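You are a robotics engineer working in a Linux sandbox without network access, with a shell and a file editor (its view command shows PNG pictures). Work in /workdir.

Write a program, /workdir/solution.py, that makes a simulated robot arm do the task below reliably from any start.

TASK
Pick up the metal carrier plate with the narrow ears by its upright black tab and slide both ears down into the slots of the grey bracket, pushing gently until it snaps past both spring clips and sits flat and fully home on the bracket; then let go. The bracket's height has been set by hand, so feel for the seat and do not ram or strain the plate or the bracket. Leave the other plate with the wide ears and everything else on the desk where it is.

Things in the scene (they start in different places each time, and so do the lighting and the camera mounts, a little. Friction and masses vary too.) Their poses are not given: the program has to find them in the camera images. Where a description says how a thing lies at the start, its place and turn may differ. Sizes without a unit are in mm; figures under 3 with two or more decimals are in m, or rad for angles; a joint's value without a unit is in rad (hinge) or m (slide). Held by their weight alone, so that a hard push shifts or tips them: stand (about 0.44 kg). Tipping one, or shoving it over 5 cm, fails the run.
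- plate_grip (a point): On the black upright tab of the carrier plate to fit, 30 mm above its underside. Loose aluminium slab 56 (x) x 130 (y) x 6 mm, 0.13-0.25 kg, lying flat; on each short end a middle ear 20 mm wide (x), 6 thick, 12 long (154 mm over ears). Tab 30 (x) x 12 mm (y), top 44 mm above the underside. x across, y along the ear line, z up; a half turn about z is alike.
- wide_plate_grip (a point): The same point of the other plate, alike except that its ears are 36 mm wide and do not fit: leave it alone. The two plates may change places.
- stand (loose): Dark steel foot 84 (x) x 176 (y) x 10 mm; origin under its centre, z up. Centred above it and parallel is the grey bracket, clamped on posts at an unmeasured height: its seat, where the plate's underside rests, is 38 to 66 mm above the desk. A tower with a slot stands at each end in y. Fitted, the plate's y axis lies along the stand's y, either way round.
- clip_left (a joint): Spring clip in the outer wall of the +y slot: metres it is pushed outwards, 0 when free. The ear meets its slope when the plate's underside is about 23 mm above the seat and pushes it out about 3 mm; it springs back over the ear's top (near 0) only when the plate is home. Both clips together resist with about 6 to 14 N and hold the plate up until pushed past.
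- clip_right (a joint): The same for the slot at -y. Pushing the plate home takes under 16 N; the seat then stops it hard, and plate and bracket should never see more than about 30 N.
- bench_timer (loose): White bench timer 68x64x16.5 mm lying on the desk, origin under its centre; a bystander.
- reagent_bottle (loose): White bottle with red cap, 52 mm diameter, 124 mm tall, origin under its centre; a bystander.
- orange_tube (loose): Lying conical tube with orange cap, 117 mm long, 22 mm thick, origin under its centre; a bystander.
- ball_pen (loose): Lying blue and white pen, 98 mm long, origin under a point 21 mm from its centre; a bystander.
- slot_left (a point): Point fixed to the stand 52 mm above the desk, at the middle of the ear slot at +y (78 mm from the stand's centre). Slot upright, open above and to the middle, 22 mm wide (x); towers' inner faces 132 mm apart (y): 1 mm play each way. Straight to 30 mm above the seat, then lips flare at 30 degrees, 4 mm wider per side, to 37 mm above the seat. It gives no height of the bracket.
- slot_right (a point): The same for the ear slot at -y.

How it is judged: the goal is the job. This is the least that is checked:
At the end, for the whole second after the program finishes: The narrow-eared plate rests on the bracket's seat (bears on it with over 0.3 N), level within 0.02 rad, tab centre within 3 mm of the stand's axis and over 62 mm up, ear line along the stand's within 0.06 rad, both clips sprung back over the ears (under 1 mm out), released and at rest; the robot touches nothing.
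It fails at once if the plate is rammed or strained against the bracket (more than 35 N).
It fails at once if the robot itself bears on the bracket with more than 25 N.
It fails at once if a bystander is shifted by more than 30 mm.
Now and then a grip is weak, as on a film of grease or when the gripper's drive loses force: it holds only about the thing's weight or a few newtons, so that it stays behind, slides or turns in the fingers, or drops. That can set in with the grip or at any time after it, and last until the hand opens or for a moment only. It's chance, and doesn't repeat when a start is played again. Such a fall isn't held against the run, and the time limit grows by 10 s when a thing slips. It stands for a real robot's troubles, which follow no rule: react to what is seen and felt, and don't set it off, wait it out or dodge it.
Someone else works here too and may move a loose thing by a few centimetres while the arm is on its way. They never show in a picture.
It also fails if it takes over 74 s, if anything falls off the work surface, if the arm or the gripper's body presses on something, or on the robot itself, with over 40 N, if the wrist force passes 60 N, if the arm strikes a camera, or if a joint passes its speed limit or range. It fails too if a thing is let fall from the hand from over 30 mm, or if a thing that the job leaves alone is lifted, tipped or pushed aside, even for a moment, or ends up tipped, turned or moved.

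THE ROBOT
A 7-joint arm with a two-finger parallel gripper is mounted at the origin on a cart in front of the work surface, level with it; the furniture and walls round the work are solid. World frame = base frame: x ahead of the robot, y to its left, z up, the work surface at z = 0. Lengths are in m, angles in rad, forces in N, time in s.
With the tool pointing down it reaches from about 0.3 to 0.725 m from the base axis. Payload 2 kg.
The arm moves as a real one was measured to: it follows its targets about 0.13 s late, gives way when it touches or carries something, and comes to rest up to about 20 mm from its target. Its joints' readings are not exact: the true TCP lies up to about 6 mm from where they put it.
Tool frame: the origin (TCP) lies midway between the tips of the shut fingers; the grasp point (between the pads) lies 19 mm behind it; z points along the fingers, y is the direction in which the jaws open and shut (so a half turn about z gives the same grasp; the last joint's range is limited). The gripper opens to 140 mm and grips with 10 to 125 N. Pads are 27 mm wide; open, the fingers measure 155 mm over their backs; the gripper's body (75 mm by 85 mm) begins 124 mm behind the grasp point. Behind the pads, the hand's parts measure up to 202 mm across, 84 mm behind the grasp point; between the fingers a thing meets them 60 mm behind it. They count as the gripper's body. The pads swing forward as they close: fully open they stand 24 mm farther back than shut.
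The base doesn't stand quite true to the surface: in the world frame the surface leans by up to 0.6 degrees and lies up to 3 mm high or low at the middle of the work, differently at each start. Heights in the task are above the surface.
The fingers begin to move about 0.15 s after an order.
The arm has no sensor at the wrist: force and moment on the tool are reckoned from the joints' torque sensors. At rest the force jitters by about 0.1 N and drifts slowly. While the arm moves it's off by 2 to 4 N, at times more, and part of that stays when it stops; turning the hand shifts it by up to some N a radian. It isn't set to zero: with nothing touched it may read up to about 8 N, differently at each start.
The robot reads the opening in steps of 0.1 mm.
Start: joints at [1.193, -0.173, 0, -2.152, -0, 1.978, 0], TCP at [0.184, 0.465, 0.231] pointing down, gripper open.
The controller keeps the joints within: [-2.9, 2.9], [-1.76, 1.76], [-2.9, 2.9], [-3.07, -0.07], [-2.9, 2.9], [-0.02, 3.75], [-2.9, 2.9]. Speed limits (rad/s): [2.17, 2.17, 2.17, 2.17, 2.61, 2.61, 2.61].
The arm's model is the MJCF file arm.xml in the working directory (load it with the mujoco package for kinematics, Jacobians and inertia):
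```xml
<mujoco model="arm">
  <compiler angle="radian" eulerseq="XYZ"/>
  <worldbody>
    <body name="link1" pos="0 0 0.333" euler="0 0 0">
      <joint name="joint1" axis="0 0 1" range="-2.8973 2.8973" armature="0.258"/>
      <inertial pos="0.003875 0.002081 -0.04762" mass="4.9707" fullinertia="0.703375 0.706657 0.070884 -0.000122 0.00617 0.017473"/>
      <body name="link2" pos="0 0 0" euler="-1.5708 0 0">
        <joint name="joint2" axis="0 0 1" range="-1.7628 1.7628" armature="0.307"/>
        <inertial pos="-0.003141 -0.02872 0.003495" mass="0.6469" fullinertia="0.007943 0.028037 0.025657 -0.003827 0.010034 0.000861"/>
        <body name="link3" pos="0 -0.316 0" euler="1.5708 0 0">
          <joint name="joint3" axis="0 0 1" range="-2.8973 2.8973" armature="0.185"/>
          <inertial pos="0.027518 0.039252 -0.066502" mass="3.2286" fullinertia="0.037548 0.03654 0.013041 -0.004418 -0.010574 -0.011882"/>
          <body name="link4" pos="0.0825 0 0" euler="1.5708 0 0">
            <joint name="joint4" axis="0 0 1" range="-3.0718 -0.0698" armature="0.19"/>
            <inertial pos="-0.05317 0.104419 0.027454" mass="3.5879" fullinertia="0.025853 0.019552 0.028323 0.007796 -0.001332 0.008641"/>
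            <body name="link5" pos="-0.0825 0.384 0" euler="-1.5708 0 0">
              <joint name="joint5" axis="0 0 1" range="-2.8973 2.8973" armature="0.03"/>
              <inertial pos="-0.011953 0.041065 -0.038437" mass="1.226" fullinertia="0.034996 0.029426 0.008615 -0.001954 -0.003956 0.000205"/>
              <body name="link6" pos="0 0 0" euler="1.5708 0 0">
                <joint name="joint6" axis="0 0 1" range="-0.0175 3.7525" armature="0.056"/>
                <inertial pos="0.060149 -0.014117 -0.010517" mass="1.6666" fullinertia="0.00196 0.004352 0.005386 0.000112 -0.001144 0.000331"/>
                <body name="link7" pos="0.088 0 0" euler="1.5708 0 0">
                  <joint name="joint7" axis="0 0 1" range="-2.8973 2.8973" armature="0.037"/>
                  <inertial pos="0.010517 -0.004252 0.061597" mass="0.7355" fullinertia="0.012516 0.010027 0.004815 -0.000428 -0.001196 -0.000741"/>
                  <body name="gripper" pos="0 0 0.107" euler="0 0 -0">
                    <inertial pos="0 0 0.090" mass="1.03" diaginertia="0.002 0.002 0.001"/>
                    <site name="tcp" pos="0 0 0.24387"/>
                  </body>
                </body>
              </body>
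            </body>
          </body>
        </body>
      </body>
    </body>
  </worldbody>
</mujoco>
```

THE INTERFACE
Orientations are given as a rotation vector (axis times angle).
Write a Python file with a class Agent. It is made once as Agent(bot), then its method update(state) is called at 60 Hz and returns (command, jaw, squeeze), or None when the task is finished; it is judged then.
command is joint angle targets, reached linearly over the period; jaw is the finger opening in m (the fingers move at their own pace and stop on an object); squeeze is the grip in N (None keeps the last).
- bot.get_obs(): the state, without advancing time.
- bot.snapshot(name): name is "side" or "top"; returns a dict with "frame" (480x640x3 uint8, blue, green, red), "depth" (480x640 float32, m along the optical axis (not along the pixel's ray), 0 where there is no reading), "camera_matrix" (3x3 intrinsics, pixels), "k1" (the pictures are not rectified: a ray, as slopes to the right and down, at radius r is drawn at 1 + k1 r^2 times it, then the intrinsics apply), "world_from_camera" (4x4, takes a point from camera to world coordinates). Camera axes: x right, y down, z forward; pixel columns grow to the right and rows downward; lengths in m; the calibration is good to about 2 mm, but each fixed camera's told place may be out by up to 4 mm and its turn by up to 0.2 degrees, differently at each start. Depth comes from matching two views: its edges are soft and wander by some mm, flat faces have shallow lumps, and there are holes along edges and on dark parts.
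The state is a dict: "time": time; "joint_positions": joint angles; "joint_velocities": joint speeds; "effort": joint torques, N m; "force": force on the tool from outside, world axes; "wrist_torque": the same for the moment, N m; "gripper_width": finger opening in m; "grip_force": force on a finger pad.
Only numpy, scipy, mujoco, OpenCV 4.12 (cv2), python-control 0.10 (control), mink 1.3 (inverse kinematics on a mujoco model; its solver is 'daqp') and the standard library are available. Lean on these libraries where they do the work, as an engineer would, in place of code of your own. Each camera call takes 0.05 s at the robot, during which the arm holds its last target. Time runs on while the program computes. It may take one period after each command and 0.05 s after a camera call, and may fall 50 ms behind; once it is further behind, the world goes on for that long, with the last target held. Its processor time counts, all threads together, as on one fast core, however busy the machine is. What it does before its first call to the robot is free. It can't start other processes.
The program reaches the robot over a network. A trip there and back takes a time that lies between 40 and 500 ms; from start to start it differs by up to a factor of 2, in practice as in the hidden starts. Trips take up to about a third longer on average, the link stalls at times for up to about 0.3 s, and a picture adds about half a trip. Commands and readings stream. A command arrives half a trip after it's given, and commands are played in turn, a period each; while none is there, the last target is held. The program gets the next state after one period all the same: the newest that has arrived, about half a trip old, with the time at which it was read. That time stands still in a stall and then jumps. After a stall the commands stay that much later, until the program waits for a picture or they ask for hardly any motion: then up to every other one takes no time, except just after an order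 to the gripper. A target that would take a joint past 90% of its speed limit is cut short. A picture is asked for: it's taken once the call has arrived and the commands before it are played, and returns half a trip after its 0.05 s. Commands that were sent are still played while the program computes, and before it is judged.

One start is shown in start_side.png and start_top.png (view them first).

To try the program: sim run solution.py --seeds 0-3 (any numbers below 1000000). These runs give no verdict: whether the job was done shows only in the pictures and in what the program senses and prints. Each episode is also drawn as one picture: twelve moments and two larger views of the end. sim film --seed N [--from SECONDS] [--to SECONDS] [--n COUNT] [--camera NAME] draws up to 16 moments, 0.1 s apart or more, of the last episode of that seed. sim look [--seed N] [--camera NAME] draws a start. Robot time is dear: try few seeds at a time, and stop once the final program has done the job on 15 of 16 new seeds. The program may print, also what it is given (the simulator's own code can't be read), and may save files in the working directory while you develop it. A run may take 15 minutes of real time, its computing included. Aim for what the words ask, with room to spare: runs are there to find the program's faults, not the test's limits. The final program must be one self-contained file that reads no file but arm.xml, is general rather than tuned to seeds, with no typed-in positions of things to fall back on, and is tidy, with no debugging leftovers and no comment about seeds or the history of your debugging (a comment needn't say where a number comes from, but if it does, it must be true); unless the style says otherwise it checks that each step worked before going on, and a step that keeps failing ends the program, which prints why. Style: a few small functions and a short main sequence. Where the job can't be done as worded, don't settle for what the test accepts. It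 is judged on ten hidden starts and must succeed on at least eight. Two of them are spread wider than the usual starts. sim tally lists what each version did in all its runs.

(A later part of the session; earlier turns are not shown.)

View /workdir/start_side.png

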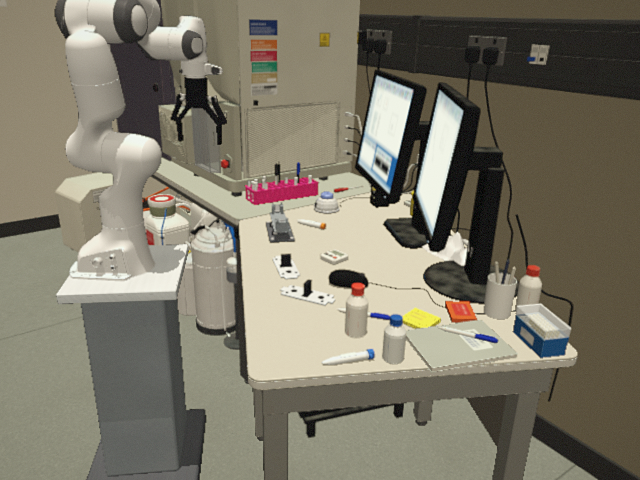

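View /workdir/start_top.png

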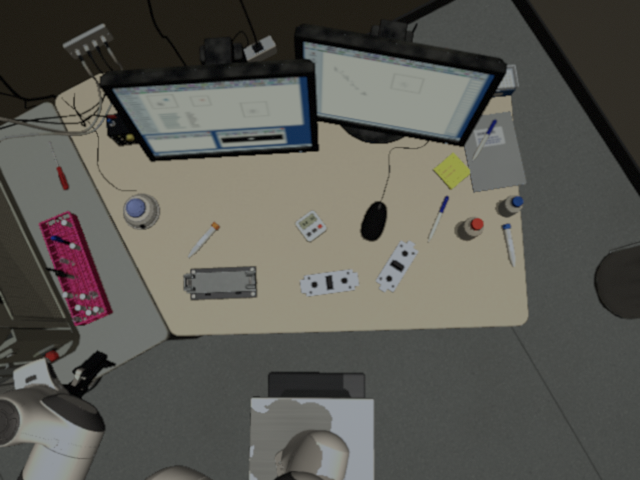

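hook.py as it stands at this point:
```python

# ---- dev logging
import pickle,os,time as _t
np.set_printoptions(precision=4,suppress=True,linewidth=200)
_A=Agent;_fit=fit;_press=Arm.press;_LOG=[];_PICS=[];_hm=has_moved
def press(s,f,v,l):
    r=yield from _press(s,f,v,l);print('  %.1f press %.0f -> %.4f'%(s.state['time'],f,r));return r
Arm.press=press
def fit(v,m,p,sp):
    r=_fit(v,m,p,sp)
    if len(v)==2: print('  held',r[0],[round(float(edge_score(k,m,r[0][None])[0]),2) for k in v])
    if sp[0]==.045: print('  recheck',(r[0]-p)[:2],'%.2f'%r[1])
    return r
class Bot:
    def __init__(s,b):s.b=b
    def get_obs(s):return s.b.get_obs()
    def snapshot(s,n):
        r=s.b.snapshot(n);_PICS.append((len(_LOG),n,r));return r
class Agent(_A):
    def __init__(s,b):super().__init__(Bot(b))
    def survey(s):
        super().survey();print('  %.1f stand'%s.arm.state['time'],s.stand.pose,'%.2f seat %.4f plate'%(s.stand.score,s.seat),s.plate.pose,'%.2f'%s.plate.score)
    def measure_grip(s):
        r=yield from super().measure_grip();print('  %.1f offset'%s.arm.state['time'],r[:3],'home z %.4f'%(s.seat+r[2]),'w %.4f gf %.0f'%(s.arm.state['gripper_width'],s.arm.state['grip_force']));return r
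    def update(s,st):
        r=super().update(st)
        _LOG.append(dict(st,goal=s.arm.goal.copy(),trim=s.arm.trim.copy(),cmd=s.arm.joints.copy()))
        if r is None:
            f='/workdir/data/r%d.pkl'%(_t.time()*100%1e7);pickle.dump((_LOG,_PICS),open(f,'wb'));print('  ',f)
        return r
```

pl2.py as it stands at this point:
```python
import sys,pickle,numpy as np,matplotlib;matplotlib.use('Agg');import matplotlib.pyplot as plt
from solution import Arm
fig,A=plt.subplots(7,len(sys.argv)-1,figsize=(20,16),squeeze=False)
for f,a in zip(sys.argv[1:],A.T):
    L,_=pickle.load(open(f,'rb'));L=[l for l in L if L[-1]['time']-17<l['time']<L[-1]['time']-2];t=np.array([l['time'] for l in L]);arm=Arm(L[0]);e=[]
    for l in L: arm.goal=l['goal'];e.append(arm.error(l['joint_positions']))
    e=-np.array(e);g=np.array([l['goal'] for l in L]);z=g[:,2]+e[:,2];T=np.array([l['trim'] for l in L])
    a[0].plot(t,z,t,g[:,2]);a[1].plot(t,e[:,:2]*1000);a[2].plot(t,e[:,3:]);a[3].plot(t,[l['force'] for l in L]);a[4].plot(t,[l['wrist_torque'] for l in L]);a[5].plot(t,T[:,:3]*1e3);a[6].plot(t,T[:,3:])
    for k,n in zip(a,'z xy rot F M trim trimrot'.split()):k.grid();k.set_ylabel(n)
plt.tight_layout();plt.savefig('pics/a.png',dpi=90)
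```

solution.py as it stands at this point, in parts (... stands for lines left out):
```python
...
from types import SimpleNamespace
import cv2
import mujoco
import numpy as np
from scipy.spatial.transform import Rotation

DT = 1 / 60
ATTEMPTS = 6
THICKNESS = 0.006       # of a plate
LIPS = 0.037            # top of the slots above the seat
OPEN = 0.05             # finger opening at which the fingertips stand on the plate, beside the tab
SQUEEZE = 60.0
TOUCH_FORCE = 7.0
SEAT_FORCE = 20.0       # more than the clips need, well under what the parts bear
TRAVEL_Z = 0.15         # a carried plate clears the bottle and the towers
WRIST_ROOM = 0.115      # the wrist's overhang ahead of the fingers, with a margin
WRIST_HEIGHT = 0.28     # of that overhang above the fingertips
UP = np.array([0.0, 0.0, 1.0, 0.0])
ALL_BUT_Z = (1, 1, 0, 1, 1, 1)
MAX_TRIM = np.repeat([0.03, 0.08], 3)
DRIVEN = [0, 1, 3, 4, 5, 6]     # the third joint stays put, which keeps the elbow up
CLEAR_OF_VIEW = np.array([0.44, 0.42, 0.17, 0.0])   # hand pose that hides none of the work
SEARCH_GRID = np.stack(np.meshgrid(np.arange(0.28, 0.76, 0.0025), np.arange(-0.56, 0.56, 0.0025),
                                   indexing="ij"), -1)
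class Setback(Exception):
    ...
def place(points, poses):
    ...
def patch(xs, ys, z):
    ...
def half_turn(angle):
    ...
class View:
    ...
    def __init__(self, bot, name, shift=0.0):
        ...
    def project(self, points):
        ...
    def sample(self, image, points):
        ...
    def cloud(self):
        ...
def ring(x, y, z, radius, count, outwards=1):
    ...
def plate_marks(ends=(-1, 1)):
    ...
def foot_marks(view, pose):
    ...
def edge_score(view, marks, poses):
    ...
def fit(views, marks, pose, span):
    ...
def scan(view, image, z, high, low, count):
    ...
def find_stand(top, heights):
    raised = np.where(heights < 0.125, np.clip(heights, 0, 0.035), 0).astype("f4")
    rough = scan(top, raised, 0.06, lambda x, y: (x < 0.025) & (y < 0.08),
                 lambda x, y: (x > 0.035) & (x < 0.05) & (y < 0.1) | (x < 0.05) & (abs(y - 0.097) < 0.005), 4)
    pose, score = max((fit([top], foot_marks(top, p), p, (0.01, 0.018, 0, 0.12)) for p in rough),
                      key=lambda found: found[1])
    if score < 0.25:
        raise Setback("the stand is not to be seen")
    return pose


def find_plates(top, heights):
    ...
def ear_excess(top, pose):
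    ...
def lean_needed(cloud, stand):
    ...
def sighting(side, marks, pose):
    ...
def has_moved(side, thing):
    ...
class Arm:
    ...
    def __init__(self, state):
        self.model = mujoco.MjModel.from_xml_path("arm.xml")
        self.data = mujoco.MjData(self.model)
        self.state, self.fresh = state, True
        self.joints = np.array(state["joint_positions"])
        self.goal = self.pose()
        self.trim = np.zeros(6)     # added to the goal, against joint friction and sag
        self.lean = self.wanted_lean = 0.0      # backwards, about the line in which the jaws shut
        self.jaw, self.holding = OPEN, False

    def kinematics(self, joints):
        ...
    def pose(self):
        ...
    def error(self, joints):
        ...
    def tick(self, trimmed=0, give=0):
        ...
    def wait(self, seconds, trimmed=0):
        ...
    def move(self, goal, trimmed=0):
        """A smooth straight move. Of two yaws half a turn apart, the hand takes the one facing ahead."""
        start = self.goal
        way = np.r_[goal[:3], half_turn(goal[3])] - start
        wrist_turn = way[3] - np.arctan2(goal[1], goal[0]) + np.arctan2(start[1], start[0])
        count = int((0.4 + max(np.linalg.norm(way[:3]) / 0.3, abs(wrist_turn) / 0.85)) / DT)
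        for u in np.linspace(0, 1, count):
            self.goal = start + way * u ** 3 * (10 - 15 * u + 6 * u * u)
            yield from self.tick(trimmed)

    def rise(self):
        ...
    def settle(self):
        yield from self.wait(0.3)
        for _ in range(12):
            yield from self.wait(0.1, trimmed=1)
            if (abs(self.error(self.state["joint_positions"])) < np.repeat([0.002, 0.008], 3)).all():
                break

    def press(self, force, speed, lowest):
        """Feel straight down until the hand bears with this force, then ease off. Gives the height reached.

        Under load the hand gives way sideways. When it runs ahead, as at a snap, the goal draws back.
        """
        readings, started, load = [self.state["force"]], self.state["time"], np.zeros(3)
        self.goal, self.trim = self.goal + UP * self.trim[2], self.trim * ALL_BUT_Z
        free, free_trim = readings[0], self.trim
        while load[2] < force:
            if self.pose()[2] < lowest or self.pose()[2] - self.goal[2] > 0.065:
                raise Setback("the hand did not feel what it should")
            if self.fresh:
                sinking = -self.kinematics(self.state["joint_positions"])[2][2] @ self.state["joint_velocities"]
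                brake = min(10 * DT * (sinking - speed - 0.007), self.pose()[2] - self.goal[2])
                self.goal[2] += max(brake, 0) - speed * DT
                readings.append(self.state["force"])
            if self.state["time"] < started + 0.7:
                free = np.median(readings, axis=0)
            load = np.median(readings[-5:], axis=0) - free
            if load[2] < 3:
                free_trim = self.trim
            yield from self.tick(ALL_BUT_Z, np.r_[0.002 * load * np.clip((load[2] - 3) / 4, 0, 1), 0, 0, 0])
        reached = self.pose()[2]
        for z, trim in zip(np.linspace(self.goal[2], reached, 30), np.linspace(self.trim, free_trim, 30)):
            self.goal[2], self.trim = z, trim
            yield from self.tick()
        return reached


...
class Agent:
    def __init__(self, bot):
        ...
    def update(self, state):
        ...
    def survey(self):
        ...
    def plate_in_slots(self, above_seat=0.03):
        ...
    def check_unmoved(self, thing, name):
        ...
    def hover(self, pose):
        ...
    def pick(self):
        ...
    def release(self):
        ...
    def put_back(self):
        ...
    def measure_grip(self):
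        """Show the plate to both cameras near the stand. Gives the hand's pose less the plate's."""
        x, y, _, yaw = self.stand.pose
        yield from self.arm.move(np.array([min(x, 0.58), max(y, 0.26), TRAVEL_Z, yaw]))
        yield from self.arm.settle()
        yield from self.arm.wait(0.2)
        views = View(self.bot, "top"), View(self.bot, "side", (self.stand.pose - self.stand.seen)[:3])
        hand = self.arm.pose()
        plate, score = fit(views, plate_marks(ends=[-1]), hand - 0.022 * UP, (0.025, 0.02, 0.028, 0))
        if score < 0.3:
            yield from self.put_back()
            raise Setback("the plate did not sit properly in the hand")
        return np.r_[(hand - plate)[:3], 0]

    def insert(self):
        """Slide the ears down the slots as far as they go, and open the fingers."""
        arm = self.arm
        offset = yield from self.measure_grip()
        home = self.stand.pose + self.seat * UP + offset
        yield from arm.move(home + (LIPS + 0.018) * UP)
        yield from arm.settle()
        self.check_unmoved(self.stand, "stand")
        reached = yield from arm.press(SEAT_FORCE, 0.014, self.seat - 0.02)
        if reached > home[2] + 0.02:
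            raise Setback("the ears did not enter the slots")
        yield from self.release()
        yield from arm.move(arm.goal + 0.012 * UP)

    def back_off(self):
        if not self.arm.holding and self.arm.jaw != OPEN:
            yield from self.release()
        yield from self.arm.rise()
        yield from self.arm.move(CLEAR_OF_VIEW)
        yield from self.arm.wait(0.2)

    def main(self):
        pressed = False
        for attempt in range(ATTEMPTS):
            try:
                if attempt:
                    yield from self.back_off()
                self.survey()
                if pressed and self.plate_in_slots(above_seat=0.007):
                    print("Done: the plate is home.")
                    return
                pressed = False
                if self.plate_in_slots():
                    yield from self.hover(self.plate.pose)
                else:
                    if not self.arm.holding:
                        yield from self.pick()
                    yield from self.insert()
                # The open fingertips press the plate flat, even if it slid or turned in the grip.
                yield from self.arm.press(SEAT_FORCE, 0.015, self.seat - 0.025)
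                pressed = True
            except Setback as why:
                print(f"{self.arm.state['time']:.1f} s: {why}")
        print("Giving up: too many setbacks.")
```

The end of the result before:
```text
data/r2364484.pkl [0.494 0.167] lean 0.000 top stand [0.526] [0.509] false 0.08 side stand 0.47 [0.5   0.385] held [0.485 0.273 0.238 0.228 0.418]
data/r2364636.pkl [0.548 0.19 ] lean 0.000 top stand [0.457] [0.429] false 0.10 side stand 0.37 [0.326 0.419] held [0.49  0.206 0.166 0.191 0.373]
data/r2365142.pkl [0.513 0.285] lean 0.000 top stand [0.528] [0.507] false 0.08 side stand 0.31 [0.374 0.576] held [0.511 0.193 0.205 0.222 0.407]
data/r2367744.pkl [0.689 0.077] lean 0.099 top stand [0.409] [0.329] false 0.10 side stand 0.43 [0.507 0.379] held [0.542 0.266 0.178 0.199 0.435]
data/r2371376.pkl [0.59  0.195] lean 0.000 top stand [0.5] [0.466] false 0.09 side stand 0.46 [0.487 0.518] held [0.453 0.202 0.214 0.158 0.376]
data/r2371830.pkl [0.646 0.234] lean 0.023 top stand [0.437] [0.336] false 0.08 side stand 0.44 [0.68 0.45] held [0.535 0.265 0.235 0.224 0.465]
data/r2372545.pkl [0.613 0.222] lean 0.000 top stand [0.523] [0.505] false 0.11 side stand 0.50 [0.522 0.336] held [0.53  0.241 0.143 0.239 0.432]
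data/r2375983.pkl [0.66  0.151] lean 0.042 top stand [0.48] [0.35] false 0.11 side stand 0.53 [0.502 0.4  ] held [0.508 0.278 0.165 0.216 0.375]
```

```bash
cd /workdir; sed -i 's/if score < 0.25:/if score < 0.2:/; s/if score < 0.3:/if score < 0.33:/' solution.py; sed -i "s/'%.2f'%s.plate.score)/'%.2f lean %.3f'%(s.plate.score,s.arm.wanted_lean))/" hook.py
sed -i 's/arm=Arm(L\[0\]);e=\[\]/arm=Arm(L[0]);e=[];arm.lean=L[-1]["lean"]/' pl.py pl2.py; sed -i 's/dict(st,goal/dict(st,lean=s.arm.lean,goal/' hook.py
rm data/r*; cat solution.py hook.py > dev.py; sim run dev.py --seeds 9 ; sim run dev.py --seeds 17-18; python pl2.py data/r*.pkl
```

View /workdir/pics/a.png

```text
seed 9: ran (51.24 s, 1.27 s of it while the program computed)
  peaks (forces smoothed over 0.04 s; joint_speed as a share of its limit): {'wrist_N': 21.51, 'joint_speed': 0.87}; upsets: ['plate was moved 22 mm at 3.6 s']
  printed:
      0.0 stand [0.6889 0.077  0.     0.2113] 0.43 seat 0.0566 plate [ 0.3884 -0.4448  0.      0.1028] 0.51 lean 0.099
      recheck [-0.0192 -0.0106] 0.48
    5.9 s: the plate has moved
      10.3 stand [0.6889 0.077  0.     0.2113] 0.43 seat 0.0566 plate [ 0.3694 -0.4555  0.      0.101 ] 0.51 lean 0.099
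      recheck [0. 0.] 0.50
      21.1 press 7 -> 0.0068
      held [0.5758 0.2636 0.1376 0.2101] [0.69, 0.3]
      28.4 offset [ 0.0045 -0.0042  0.0114] home z 0.0680 w 0.0097 gf 60
      recheck [0.0006 0.0006] 0.41
      40.1 press 20 -> 0.0694
      46.2 press 20 -> 0.0601
      48.9 stand [0.695  0.0805 0.     0.2826] 0.43 seat 0.0566 plate [0.6979 0.0784 0.0552 0.2617] 0.19 lean 0.099
    Done: the plate is home.
       /workdir/data/r2400195.pkl
seed 9 drawn, picture: /workdir/pics/film_26_9.png
1 run
seed 17: ran (36.93 s, 0.88 s of it while the program computed)
  peaks (forces smoothed over 0.04 s; joint_speed as a share of its limit): {'wrist_N': 21.25, 'joint_speed': 0.68}
  printed:
      0.0 stand [ 0.5141  0.1816  0.     -0.1066] 0.51 seat 0.0439 plate [ 0.4702 -0.3142  0.      0.4226] 0.59 lean 0.000
      recheck [-0.0003  0.0006] 0.61
      10.3 press 7 -> 0.0024
      held [ 0.508   0.2691  0.1338 -0.1107] [0.6, 0.45]
      17.6 offset [ 0.0064 -0.0069  0.0151] home z 0.0590 w 0.0106 gf 39
      recheck [0. 0.] 0.49
      28.1 press 20 -> 0.0519
      32.7 press 20 -> 0.0498
      34.9 stand [ 0.5158  0.1822  0.     -0.1141] 0.48 seat 0.0439 plate [ 0.5155  0.1816  0.0442 -0.1141] 0.29 lean 0.000
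    Done: the plate is home.
       /workdir/data/r2410410.pkl
seed 18: ran (49.23 s, 1.41 s of it while the program computed)
  peaks (forces smoothed over 0.04 s; joint_speed as a share of its limit): {'wrist_N': 20.68, 'joint_speed': 0.68}; upsets: ['plate was moved 35 mm at 3.7 s']
  printed:
      0.0 stand [ 0.5625  0.1987  0.     -0.3367] 0.48 seat 0.0652 plate [ 0.5458 -0.2928  0.      1.0941] 0.66 lean 0.000
      recheck [0.0305 0.0177] 0.56
    6.3 s: the plate has moved
      10.6 stand [ 0.5625  0.1987  0.     -0.3367] 0.48 seat 0.0652 plate [ 0.5763 -0.2764  0.      1.0997] 0.57 lean 0.000
      recheck [-0.0005  0.0005] 0.56
      21.3 press 7 -> 0.0054
      held [ 0.5523  0.2751  0.1375 -0.3409] [0.59, 0.42]
      29.1 offset [ 0.0103 -0.0123  0.0112] home z 0.0765 w 0.0097 gf 60
      recheck [-0.0005  0.0006] 0.43
      40.3 press 20 -> 0.0729
      45.0 press 20 -> 0.0708
      47.1 stand [ 0.5631  0.1984  0.     -0.3329] 0.49 seat 0.0652 plate [ 0.5638  0.1992  0.0655 -0.3348] 0.20 lean 0.000
    Done: the plate is home.
       /workdir/data/r2413017.pkl
seed 17 drawn, picture: /workdir/pics/film_28_17.png
seed 18 drawn, picture: /workdir/pics/film_28_18.png
2 run
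```

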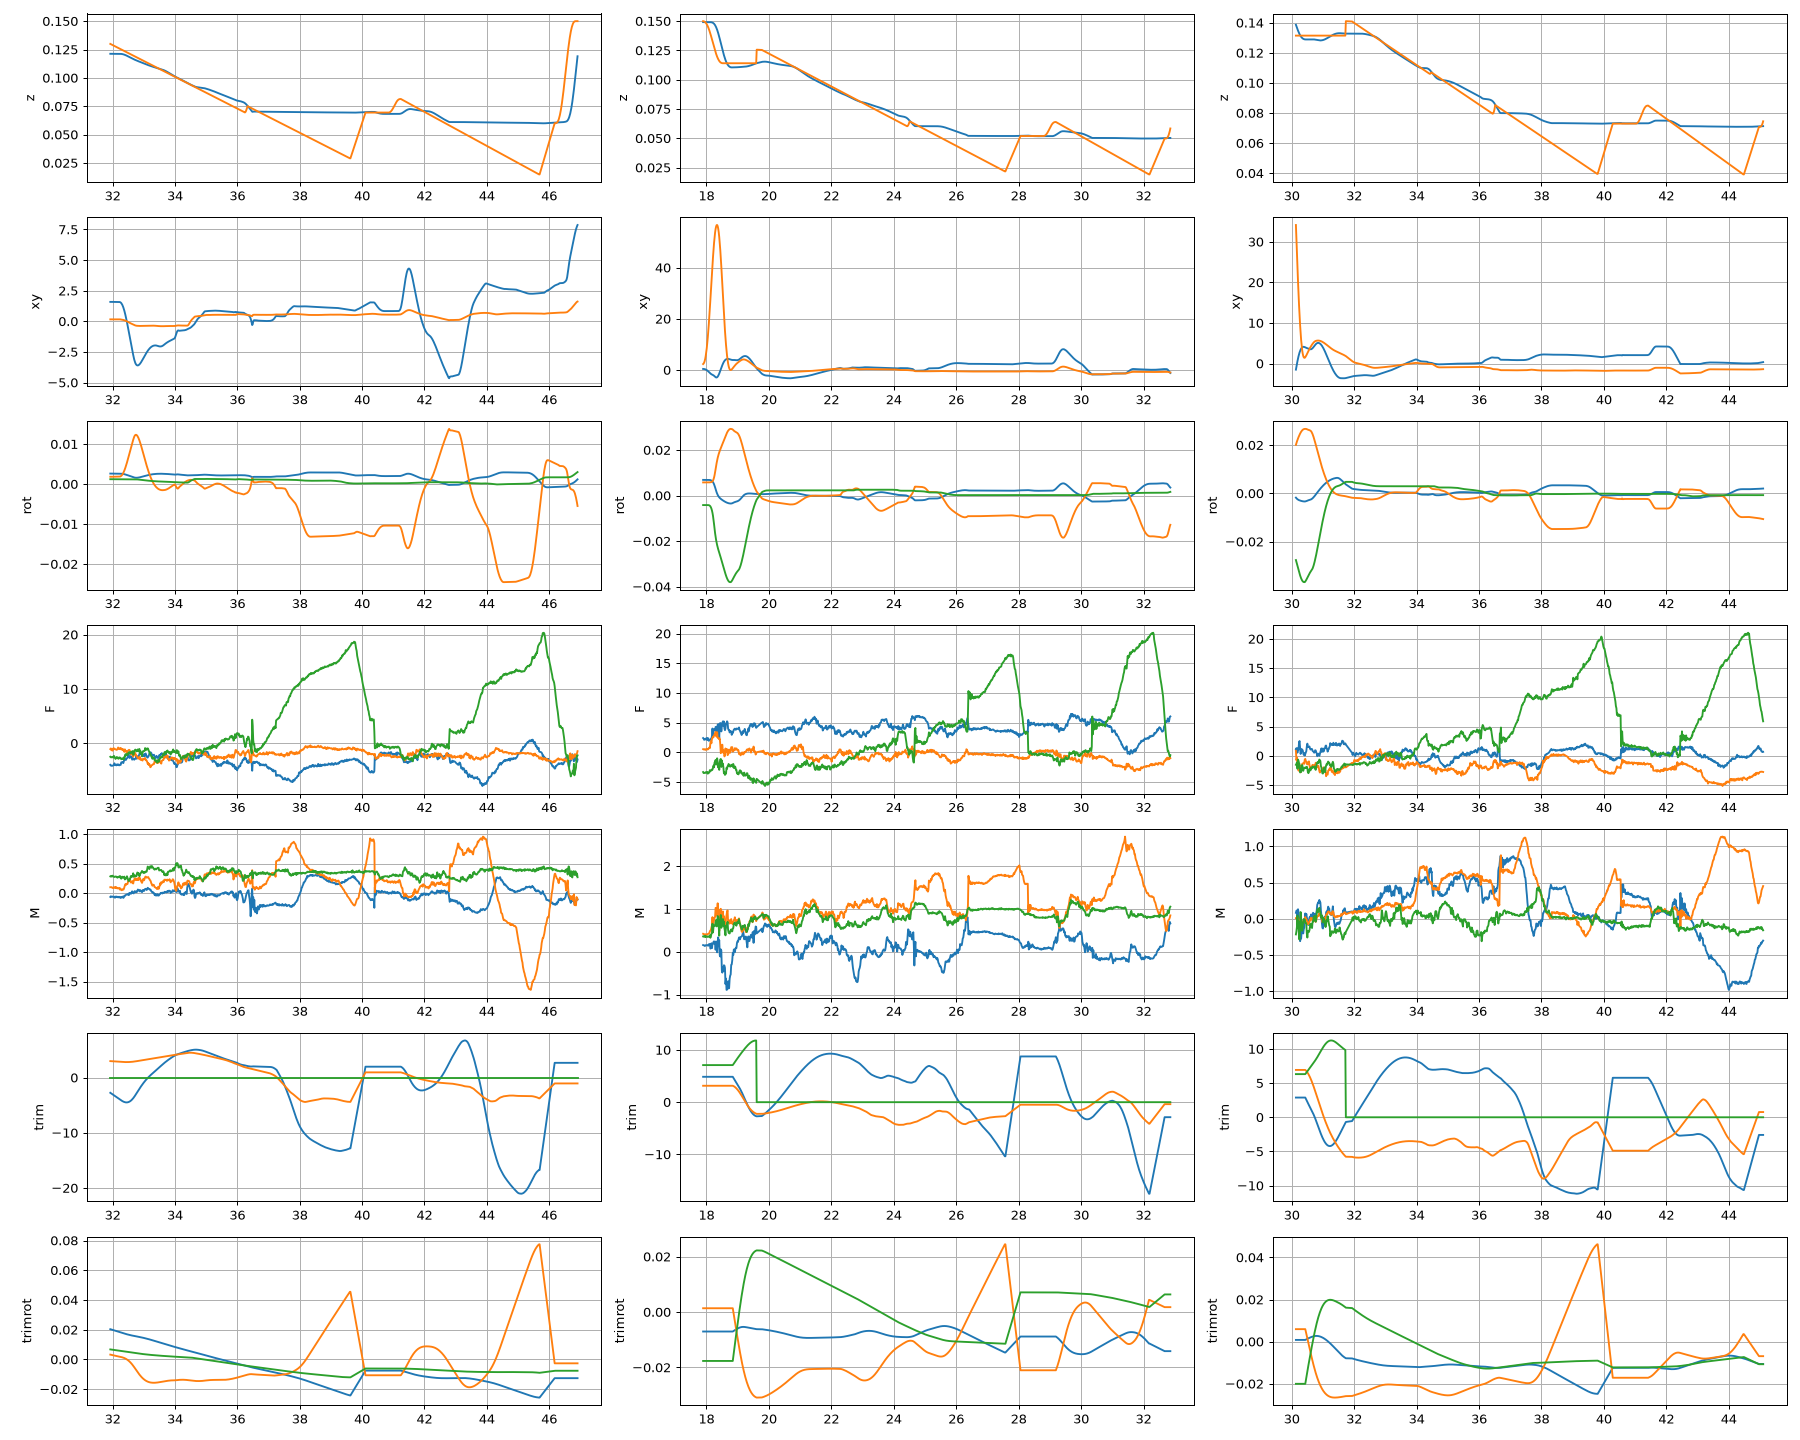

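```bash
cd /workdir; cat > v7.py <<'E'
import pickle,sys,cv2,numpy as np
from solution import *
class B:
    def __init__(s,d):s.d=d
    def snapshot(s,n):return s.d
L,P=pickle.load(open(sys.argv[1],'rb'));T=[p[2] for p in P if p[1]=='top'];r=[]
for t in(T[0],T[-1]):
    top=View(B(t),0);st=find_stand(top,top.cloud()[2])
    if not r:u,v=top.project(st[:3]+[0,0,.04]).astype(int)
    im=cv2.convertScaleAbs(cv2.resize(t['frame'][v-38:v+38,u-55:u+45],None,fx=8,fy=8,interpolation=cv2.INTER_CUBIC),alpha=1.6)
    for p in top.project(place(foot_marks(top,st)[:,:3],st)):cv2.circle(im,tuple(((p-[u-55,v-38]+.5)*8).astype(int).tolist()),2,(0,0,255),-1)
    r.append(im)
cv2.imwrite('pics/b.png',np.hstack(r))
E
python v7.py data/r2400195.pkl; sim film --seed 9 --from 45.5 --to 48.5 --n 12 --camera side
```

View /workdir/pics/b.png

```text
picture: /workdir/pics/part_0_9.png
```

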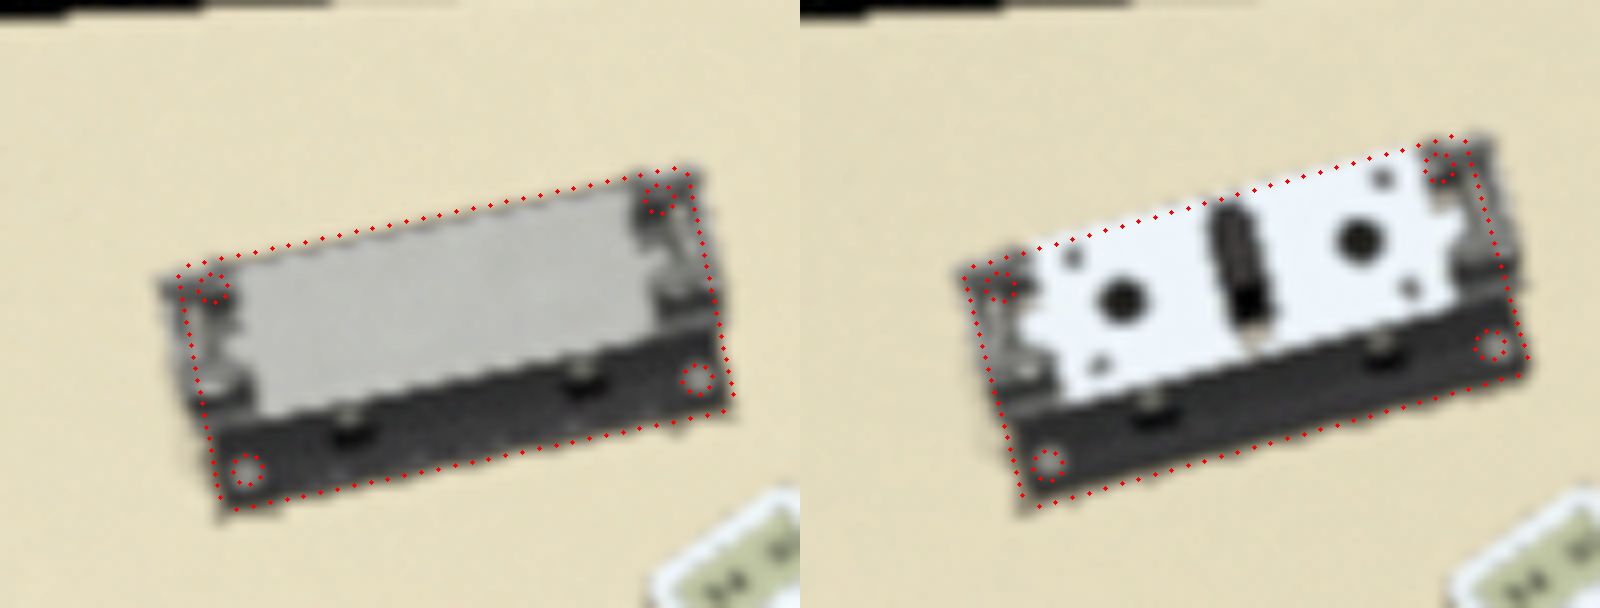

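```bash
cd /workdir; python - <<'E'
s=open('solution.py').read()
def R(a,b):
    global s
    assert s.count(a)==1,a
    s=s.replace(a,b)
a=s.index("    def press(self");b=s.index("        reached = self.pose()[2]\n")
s=s[:a]+'''    def press(self, force, speed, lowest, tare=True):
        """Feel straight down until the hand bears with this force, then ease off. Gives the height reached.

        Under load the hand gives way sideways. When it runs ahead, as at a snap, the goal draws back.
        """
        readings, started, load = [self.state["force"]], self.state["time"], np.zeros(3)
        self.goal, self.trim = self.goal + UP * self.trim[2], self.trim * ALL_BUT_Z
        free_trim, free_error = self.trim, np.zeros(6)
        while load[2] < force:
            z = self.pose()[2]
            if z < lowest or z - self.goal[2] > 0.065:
                raise Setback("the hand did not feel what it should")
            if self.fresh:
                sinking = -self.kinematics(self.state["joint_positions"])[2][2] @ self.state["joint_velocities"]
                brake = min(10 * DT * (sinking - speed - 0.007), z - self.goal[2])
                self.goal[2] += max(brake, 0) - speed * DT
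                readings.append(self.state["force"])
            if tare and self.state["time"] < started + 0.7:
                self.force_zero = np.median(readings, axis=0)
            load = np.median(readings[-5:], axis=0) - self.force_zero
            if load[2] < 3:
                free_trim, free_error = self.trim, self.error(self.state["joint_positions"])
            give = (0.002 * load - free_error[:3]) * np.clip((load[2] - 3) / 3, 0, 1)
            yield from self.tick(ALL_BUT_Z, np.r_[give, 0, 0, 0])
'''+s[b:]
R('''        self.lean = self.wanted''','''        self.force_zero = state["force"]
        self.lean = self.wanted''')
R('''        yield from arm.move(arm.goal + 0.012 * UP)
''','')
R('''        wrist_turn = way[3] - np.arctan2(goal[1], goal[0]) + np.arctan2(start[1], start[0])
        count = int((0.4 + max(np.linalg.norm(way[:3]) / 0.3, abs(wrist_turn) / 0.85)) / DT)
        for u in np.linspace(0, 1, count):
''','''        swing = np.arctan2(goal[1], goal[0]) - np.arctan2(start[1], start[0])
        seconds = 0.4 + max(np.linalg.norm(way[:3]) / 0.3, abs(swing) / 0.52, abs(way[3] - swing) / 0.85)
        for u in np.linspace(0, 1, int(seconds / DT)):
''')
a=s.index("    def main(self)")
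s=s[:a]+'''    def press_home(self, tare):
        """The open fingertips press the plate flat, even if it slid or turned in the grip."""
        yield from self.arm.press(SEAT_FORCE, 0.014, self.seat - 0.025, tare)

    def main(self):
        pressed = False
        for attempt in range(ATTEMPTS):
            try:
                if attempt:
                    yield from self.back_off()
                self.survey()
                if pressed and self.plate_in_slots(above_seat=0.007):
                    print("Done: the plate is home.")
                    return
                pressed = False
                if self.plate_in_slots():
                    yield from self.hover(self.plate.pose)
                    yield from self.press_home(tare=True)
                else:
                    if not self.arm.holding:
                        yield from self.pick()
                    yield from self.insert()
                    yield from self.press_home(tare=False)
                pressed = True
            except Setback as why:
                print(f"{self.arm.state['time']:.1f} s: {why}")
        print("Giving up: too many setbacks.")
'''
R("SEAT_FORCE = 20.0","SEAT_FORCE = 21.0")
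open('solution.py','w').write(s)
E
sed -i 's/def press(s,f,v,l):/def press(s,f,v,l,t=True):/; s/_press(s,f,v,l)/_press(s,f,v,l,t)/' hook.py
rm data/r*; cat solution.py hook.py > dev.py; sim run dev.py --seeds 9 | grep -v drawn; sim run dev.py --seeds 19-25| grep -v -e drawn -e recheck
```

```text
seed 9: ran (51.7 s, 1.48 s of it while the program computed)
  peaks (forces smoothed over 0.04 s; joint_speed as a share of its limit): {'wrist_N': 20.51, 'joint_speed': 0.71}; upsets: ['plate was moved 22 mm at 4.4 s']
  printed:
      0.0 stand [0.6889 0.077  0.     0.2113] 0.43 seat 0.0566 plate [ 0.3884 -0.4448  0.      0.1028] 0.51 lean 0.099
      recheck [-0.0191 -0.0105] 0.49
    6.9 s: the plate has moved
      11.5 stand [0.6889 0.0769 0.     0.2113] 0.43 seat 0.0566 plate [ 0.3694 -0.4555  0.      0.101 ] 0.51 lean 0.099
      recheck [0. 0.] 0.51
      22.8 press 7 -> 0.0067
      held [0.5758 0.2635 0.138  0.2099] [0.69, 0.3]
      30.2 offset [ 0.0047 -0.0041  0.0109] home z 0.0675 w 0.0097 gf 60
      recheck [0.0009 0.0006] 0.41
      42.0 press 21 -> 0.0691
      46.7 press 21 -> 0.0603
      49.4 stand [0.6894 0.0797 0.     0.2244] 0.44 seat 0.0566 plate [0.6914 0.0801 0.0571 0.2169] 0.21 lean 0.099
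    Done: the plate is home.
       /workdir/data/r2429437.pkl
1 run
seed 19: ran (35.98 s, 1.07 s of it while the program computed)
  peaks (forces smoothed over 0.04 s; joint_speed as a share of its limit): {'wrist_N': 19.22, 'joint_speed': 0.54}
  printed:
      0.0 stand [ 0.4577  0.3259  0.     -0.3514] 0.45 seat 0.0450 plate [ 0.4883 -0.2652  0.     -0.4095] 0.49 lean 0.000
      10.6 press 7 -> 0.0021
      held [ 0.4567  0.3366  0.1373 -0.3544] [0.6, 0.4]
      17.8 offset [ 0.0011 -0.0098  0.012 ] home z 0.0570 w 0.0104 gf 46
      28.5 press 21 -> 0.0531
      32.1 press 21 -> 0.0511
      33.8 stand [ 0.4575  0.3253  0.     -0.3498] 0.44 seat 0.0450 plate [ 0.4577  0.3241  0.0476 -0.346 ] 0.23 lean 0.000
    Done: the plate is home.
       /workdir/data/r2438669.pkl
seed 20: ran (46.02 s, 1.49 s of it while the program computed)
  peaks (forces smoothed over 0.04 s; joint_speed as a share of its limit): {'wrist_N': 21.28, 'joint_speed': 0.54}; upsets: ['plate was moved 26 mm at 3.2 s']
  printed:
      0.0 stand [0.4572 0.2398 0.     0.0187] 0.48 seat 0.0481 plate [ 0.5034 -0.2883  0.     -1.105 ] 0.67 lean 0.000
    5.9 s: the plate has moved
      9.8 stand [0.4572 0.2398 0.     0.0187] 0.48 seat 0.0481 plate [ 0.482  -0.2725  0.     -1.1069] 0.67 lean 0.000
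      20.0 press 7 -> 0.0055
      held [0.4533 0.2619 0.1369 0.0181] [0.62, 0.42]
      26.8 offset [ 0.0039 -0.0002  0.012 ] home z 0.0601 w 0.0098 gf 60
      37.5 press 21 -> 0.0599
      41.8 press 21 -> 0.0515
      43.8 stand [0.4577 0.2389 0.     0.0262] 0.43 seat 0.0481 plate [0.4584 0.2386 0.0485 0.03  ] 0.29 lean 0.000
    Done: the plate is home.
       /workdir/data/r2438769.pkl
seed 21: ran (35.92 s, 1.07 s of it while the program computed)
  peaks (forces smoothed over 0.04 s; joint_speed as a share of its limit): {'wrist_N': 21.95, 'joint_speed': 0.5}
  printed:
      0.0 stand [ 0.6011  0.2691  0.     -0.3292] 0.38 seat 0.0555 plate [0.4438 0.0112 0.     0.7743] 0.52 lean 0.000
      9.4 press 7 -> 0.0062
      held [ 0.5738  0.2835  0.1349 -0.3297] [0.54, 0.32]
      16.1 offset [ 0.0064 -0.0141  0.0142] home z 0.0697 w 0.0097 gf 60
      27.2 press 21 -> 0.0676
      31.6 press 21 -> 0.0595
      33.7 stand [ 0.6011  0.2694  0.     -0.3217] 0.40 seat 0.0555 plate [ 0.6025  0.2695  0.0568 -0.316 ] 0.24 lean 0.000
    Done: the plate is home.
       /workdir/data/r2436988.pkl
seed 22: ran (56.15 s, 1.49 s of it while the program computed)
  peaks (forces smoothed over 0.04 s; joint_speed as a share of its limit): {'wrist_N': 20.25, 'joint_speed': 0.53}
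  printed:
      0.0 stand [0.4423 0.0773 0.     0.1178] 0.42 seat 0.0482 plate [ 0.5478 -0.2811  0.     -0.8003] 0.54 lean 0.000
      11.3 press 7 -> 0.0034
    14.8 s: the plate slipped out of the fingers
      18.9 stand [0.4423 0.0773 0.     0.1178] 0.42 seat 0.0482 plate [ 0.5486 -0.2784  0.     -0.7984] 0.56 lean 0.000
      29.5 press 7 -> 0.0033
      held [0.442  0.2645 0.1393 0.1186] [0.65, 0.38]
      36.7 offset [ 0.0011 -0.0033  0.0093] home z 0.0575 w 0.0099 gf 60
      47.8 press 21 -> 0.0610
      51.5 press 21 -> 0.0528
      54.0 stand [0.4416 0.0766 0.     0.1235] 0.42 seat 0.0482 plate [0.4429 0.0761 0.0496 0.1197] 0.19 lean 0.000
    Done: the plate is home.
       /workdir/data/r2442635.pkl
seed 23: ran (48.5 s, 1.36 s of it while the program computed)
  peaks (forces smoothed over 0.04 s; joint_speed as a share of its limit): {'wrist_N': 20.41, 'joint_speed': 0.65}; upsets: ['plate was moved 27 mm at 3.5 s']
  printed:
      0.0 stand [ 0.6231  0.1927  0.     -0.3104] 0.47 seat 0.0581 plate [ 0.3948 -0.4297  0.      0.0187] 0.50 lean 0.000
    6.4 s: the plate has moved
      10.9 stand [ 0.6231  0.1927  0.     -0.3104] 0.47 seat 0.0581 plate [ 0.4159 -0.413   0.      0.0187] 0.47 lean 0.000
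      21.1 press 7 -> 0.0081
      held [ 0.5767  0.2655  0.1369 -0.3109] [0.48, 0.44]
      28.9 offset [ 0.0042 -0.0045  0.0123] home z 0.0704 w 0.0098 gf 60
      39.6 press 21 -> 0.0694
      44.1 press 21 -> 0.0618
      46.3 stand [ 0.6238  0.1922  0.     -0.3142] 0.46 seat 0.0581 plate [ 0.6233  0.1924  0.0585 -0.316 ] 0.17 lean 0.000
    Done: the plate is home.
       /workdir/data/r2446542.pkl
seed 24: ran (46.48 s, 1.53 s of it while the program computed)
  peaks (forces smoothed over 0.04 s; joint_speed as a share of its limit): {'wrist_N': 19.75, 'joint_speed': 0.55}; upsets: ['plate was moved 35 mm at 2.6 s']
  printed:
      0.0 stand [0.6083 0.1862 0.     0.0056] 0.53 seat 0.0529 plate [ 0.4172 -0.007   0.     -1.5989] 0.54 lean 0.000
    5.3 s: the plate has moved
      9.5 stand [0.6083 0.1862 0.     0.0056] 0.53 seat 0.0529 plate [ 0.3855 -0.0216  0.     -1.597 ] 0.55 lean 0.000
      19.7 press 7 -> 0.0032
      held [0.5671 0.2715 0.1346 0.0059] [0.68, 0.43]
      27.1 offset [ 0.0136 -0.0114  0.0145] home z 0.0674 w 0.0097 gf 60
      38.0 press 21 -> 0.0687
      42.0 press 21 -> 0.0600
      44.4 stand [0.6089 0.1864 0.     0.    ] 0.55 seat 0.0529 plate [0.6091 0.1855 0.0533 0.0112] 0.32 lean 0.000
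    Done: the plate is home.
       /workdir/data/r2448052.pkl
seed 25: ran (35.67 s, 0.92 s of it while the program computed)
  peaks (forces smoothed over 0.04 s; joint_speed as a share of its limit): {'wrist_N': 20.61, 'joint_speed': 0.5}
  printed:
      0.0 stand [ 0.5455  0.1006  0.     -0.1047] 0.48 seat 0.0386 plate [ 0.4511 -0.1633  0.     -1.0397] 0.59 lean 0.000
      10.2 press 7 -> 0.0055
      held [ 0.5417  0.2636  0.1382 -0.104 ] [0.65, 0.37]
      16.7 offset [ 0.0034 -0.003   0.0114] home z 0.0500 w 0.0098 gf 60
      27.0 press 21 -> 0.0504
      31.0 press 21 -> 0.0417
      33.5 stand [ 0.5456  0.1008  0.     -0.101 ] 0.44 seat 0.0386 plate [ 0.547   0.1013  0.0383 -0.0935] 0.19 lean 0.000
    Done: the plate is home.
       /workdir/data/r2445909.pkl
7 run
```

```bash
cd /workdir; python - <<'E'
s=open('solution.py').read()
def R(a,b):
    global s
    assert s.count(a)==1,a
    s=s.replace(a,b)
R("OPEN = 0.05             #","OPEN = 0.055            #")
R("(0.025, 0.02, 0.028, 0)","(0.025, 0.025, 0.028, 0)")
R("above_seat=0.007","above_seat=0.008")
R('''                pressed = False
                if self.plate_in_slots():
''','''                only_press, pressed = self.plate_in_slots() and not pressed, False
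                if only_press:
''')
open('solution.py','w').write(s)
E
for k in 1 2 3 4; do cat solution.py hook.py - > inj$k.py <<E
_B=Agent
class Agent(_B):
    t0=None;held=None
    def update(s,st):
        r=super().update(st);a=s.arm
        if a.holding and s.held is None:s.held=st['time']
        if r is not None and a.holding and s.t0 is None:
            d=np.hypot(*(a.goal-s.stand.pose)[:2]);h=a.goal[2]-s.seat
            if {1:st['time']-s.held>1.5,2:st['time']-s.held>3.6,3:d<.02 and h<.07 and a.goal[2]>0.03,4:d<.02 and h<.035}[$k]: s.t0=st['time'];print('  drop',st['time'],a.goal)
        if r is not None and s.t0 is not None and st['time']<s.t0+.2: return r[0],.02,r[2]
        return r
E
done; rm data/r*; (sim run inj1.py --seeds 12; sim run inj2.py --seeds 15; sim run inj3.py --seeds 21; sim run inj4.py --seeds 25) | grep -v recheck
```

```text
seed 12: ran (55.27 s, 1.63 s of it while the program computed)
  peaks (forces smoothed over 0.04 s; joint_speed as a share of its limit): {'wrist_N': 21.19, 'joint_speed': 0.61}
  printed:
      0.0 stand [ 0.4936  0.1673  0.     -0.2598] 0.47 seat 0.0455 plate [ 0.3898 -0.3428  0.     -0.1832] 0.50 lean 0.000
      11.2 press 7 -> 0.0047
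      drop 15.2833 [ 0.4002 -0.2824  0.15   -0.1909]
    15.8 s: the plate slipped out of the fingers
      19.5 stand [ 0.4936  0.1673  0.     -0.2582] 0.47 seat 0.0455 plate [ 0.4167 -0.24    0.     -0.1047] 0.40 lean 0.000
      29.7 press 7 -> 0.0043
      held [ 0.4928  0.2662  0.1384 -0.2606] [0.68, 0.37]
      36.7 offset [ 0.0002 -0.007   0.0111] home z 0.0565 w 0.0098 gf 61
      46.9 press 21 -> 0.0589
      50.9 press 21 -> 0.0506
      53.1 stand [ 0.4939  0.1673  0.     -0.2563] 0.44 seat 0.0455 plate [ 0.4952  0.1674  0.0467 -0.2617] 0.30 lean 0.000
    Done: the plate is home.
       /workdir/data/r2463200.pkl
seed 12 drawn, picture: /workdir/pics/film_37_12.png
1 run
seed 15: ran (28.06 s, 2.72 s of it while the program computed)
  peaks (forces smoothed over 0.04 s; joint_speed as a share of its limit): {'wrist_N': 7.95, 'joint_speed': 0.5}
  printed:
      0.0 stand [ 0.5895  0.1948  0.     -0.3629] 0.46 seat 0.0537 plate [0.4209 0.0219 0.     0.7387] 0.52 lean 0.000
      9.9 press 7 -> 0.0007
      drop 16.025 [ 0.58    0.26    0.15   -0.3629]
    16.5 s: the plate slipped out of the fingers
    18.9 s: the narrow-eared plate is not to be seen lying face up
    20.8 s: the narrow-eared plate is not to be seen lying face up
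    22.4 s: the narrow-eared plate is not to be seen lying face up
    24.1 s: the narrow-eared plate is not to be seen lying face up
    25.8 s: the narrow-eared plate is not to be seen lying face up
    Giving up: too many setbacks.
       /workdir/data/r2471099.pkl
seed 15 drawn, picture: /workdir/pics/film_38_15.png
1 run
seed 21: ran (72.67 s, 2.3 s of it while the program computed)
  peaks (forces smoothed over 0.04 s; joint_speed as a share of its limit): {'wrist_N': 26.84, 'joint_speed': 0.5}
  printed:
      0.0 stand [ 0.6011  0.2691  0.     -0.3292] 0.38 seat 0.0555 plate [0.4438 0.0112 0.     0.7743] 0.52 lean 0.000
      9.8 press 7 -> 0.0056
      held [ 0.5742  0.2835  0.1363 -0.3299] [0.54, 0.33]
      16.5 offset [ 0.0061 -0.0139  0.0128] home z 0.0683 w 0.0097 gf 61
      drop 17.2167 [ 0.605   0.2563  0.1254 -0.3292]
      23.5 press 21 -> 0.1019
    23.5 s: the ears did not enter the slots
      25.4 stand [ 0.6023  0.2662  0.     -0.3123] 0.40 seat 0.0555 plate [0.4438 0.0112 0.     0.7743] 0.52 lean 0.000
      held [ 0.5771  0.2742  0.1366 -0.3045] [0.4, 0.3]
      28.2 offset [ 0.0053 -0.0069  0.0136] home z 0.0691 w 0.0078 gf 58
      35.1 press 21 -> 0.1114
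    35.1 s: the ears did not enter the slots
      37.0 stand [ 0.6095  0.2659  0.     -0.4076] 0.39 seat 0.0555 plate [0.4438 0.0112 0.     0.7743] 0.52 lean 0.000
      held [ 0.5767  0.2771  0.1368 -0.4085] [0.36, 0.31]
      40.4 offset [ 0.0047 -0.0094  0.0118] home z 0.0673 w 0.0078 gf 59
      47.9 press 21 -> 0.1016
    47.9 s: the ears did not enter the slots
      49.8 stand [ 0.6133  0.2731  0.     -0.3964] 0.40 seat 0.0555 plate [0.4438 0.0112 0.     0.7743] 0.52 lean 0.000
      held [ 0.5788  0.2879  0.1134 -0.3977] [0.39, 0.29]
      52.6 offset [ 0.0017 -0.0142  0.0375] home z 0.0930 w 0.0078 gf 59
      61.7 press 21 -> 0.1017
      68.3 press 21 -> 0.0589
      70.4 stand [ 0.6131  0.273   0.     -0.3964] 0.41 seat 0.0555 plate [ 0.6132  0.2723  0.0561 -0.3964] 0.24 lean 0.000
    Done: the plate is home.
       /workdir/data/r2489257.pkl
seed 21 drawn, picture: /workdir/pics/film_39_21.png
1 run
seed 25: ran (36.77 s, 0.97 s of it while the program computed)
  peaks (forces smoothed over 0.04 s; joint_speed as a share of its limit): {'wrist_N': 21.11, 'joint_speed': 0.5}
  printed:
      0.0 stand [ 0.5455  0.1006  0.     -0.1047] 0.48 seat 0.0386 plate [ 0.4511 -0.1633  0.     -1.0397] 0.59 lean 0.000
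      10.3 press 7 -> 0.0050
      held [ 0.5417  0.2638  0.1387 -0.104 ] [0.66, 0.36]
      16.8 offset [ 0.0034 -0.0031  0.0109] home z 0.0495 w 0.0098 gf 61
      drop 22.125 [ 0.5489  0.0975  0.0736 -0.1047]
      27.3 press 21 -> 0.0521
      32.0 press 21 -> 0.0411
      34.5 stand [ 0.5445  0.1017  0.     -0.0935] 0.44 seat 0.0386 plate [ 0.5461  0.1024  0.0383 -0.0916] 0.21 lean 0.000
    Done: the plate is home.
       /workdir/data/r2498384.pkl
seed 25 drawn, picture: /workdir/pics/film_40_25.png
1 run
```

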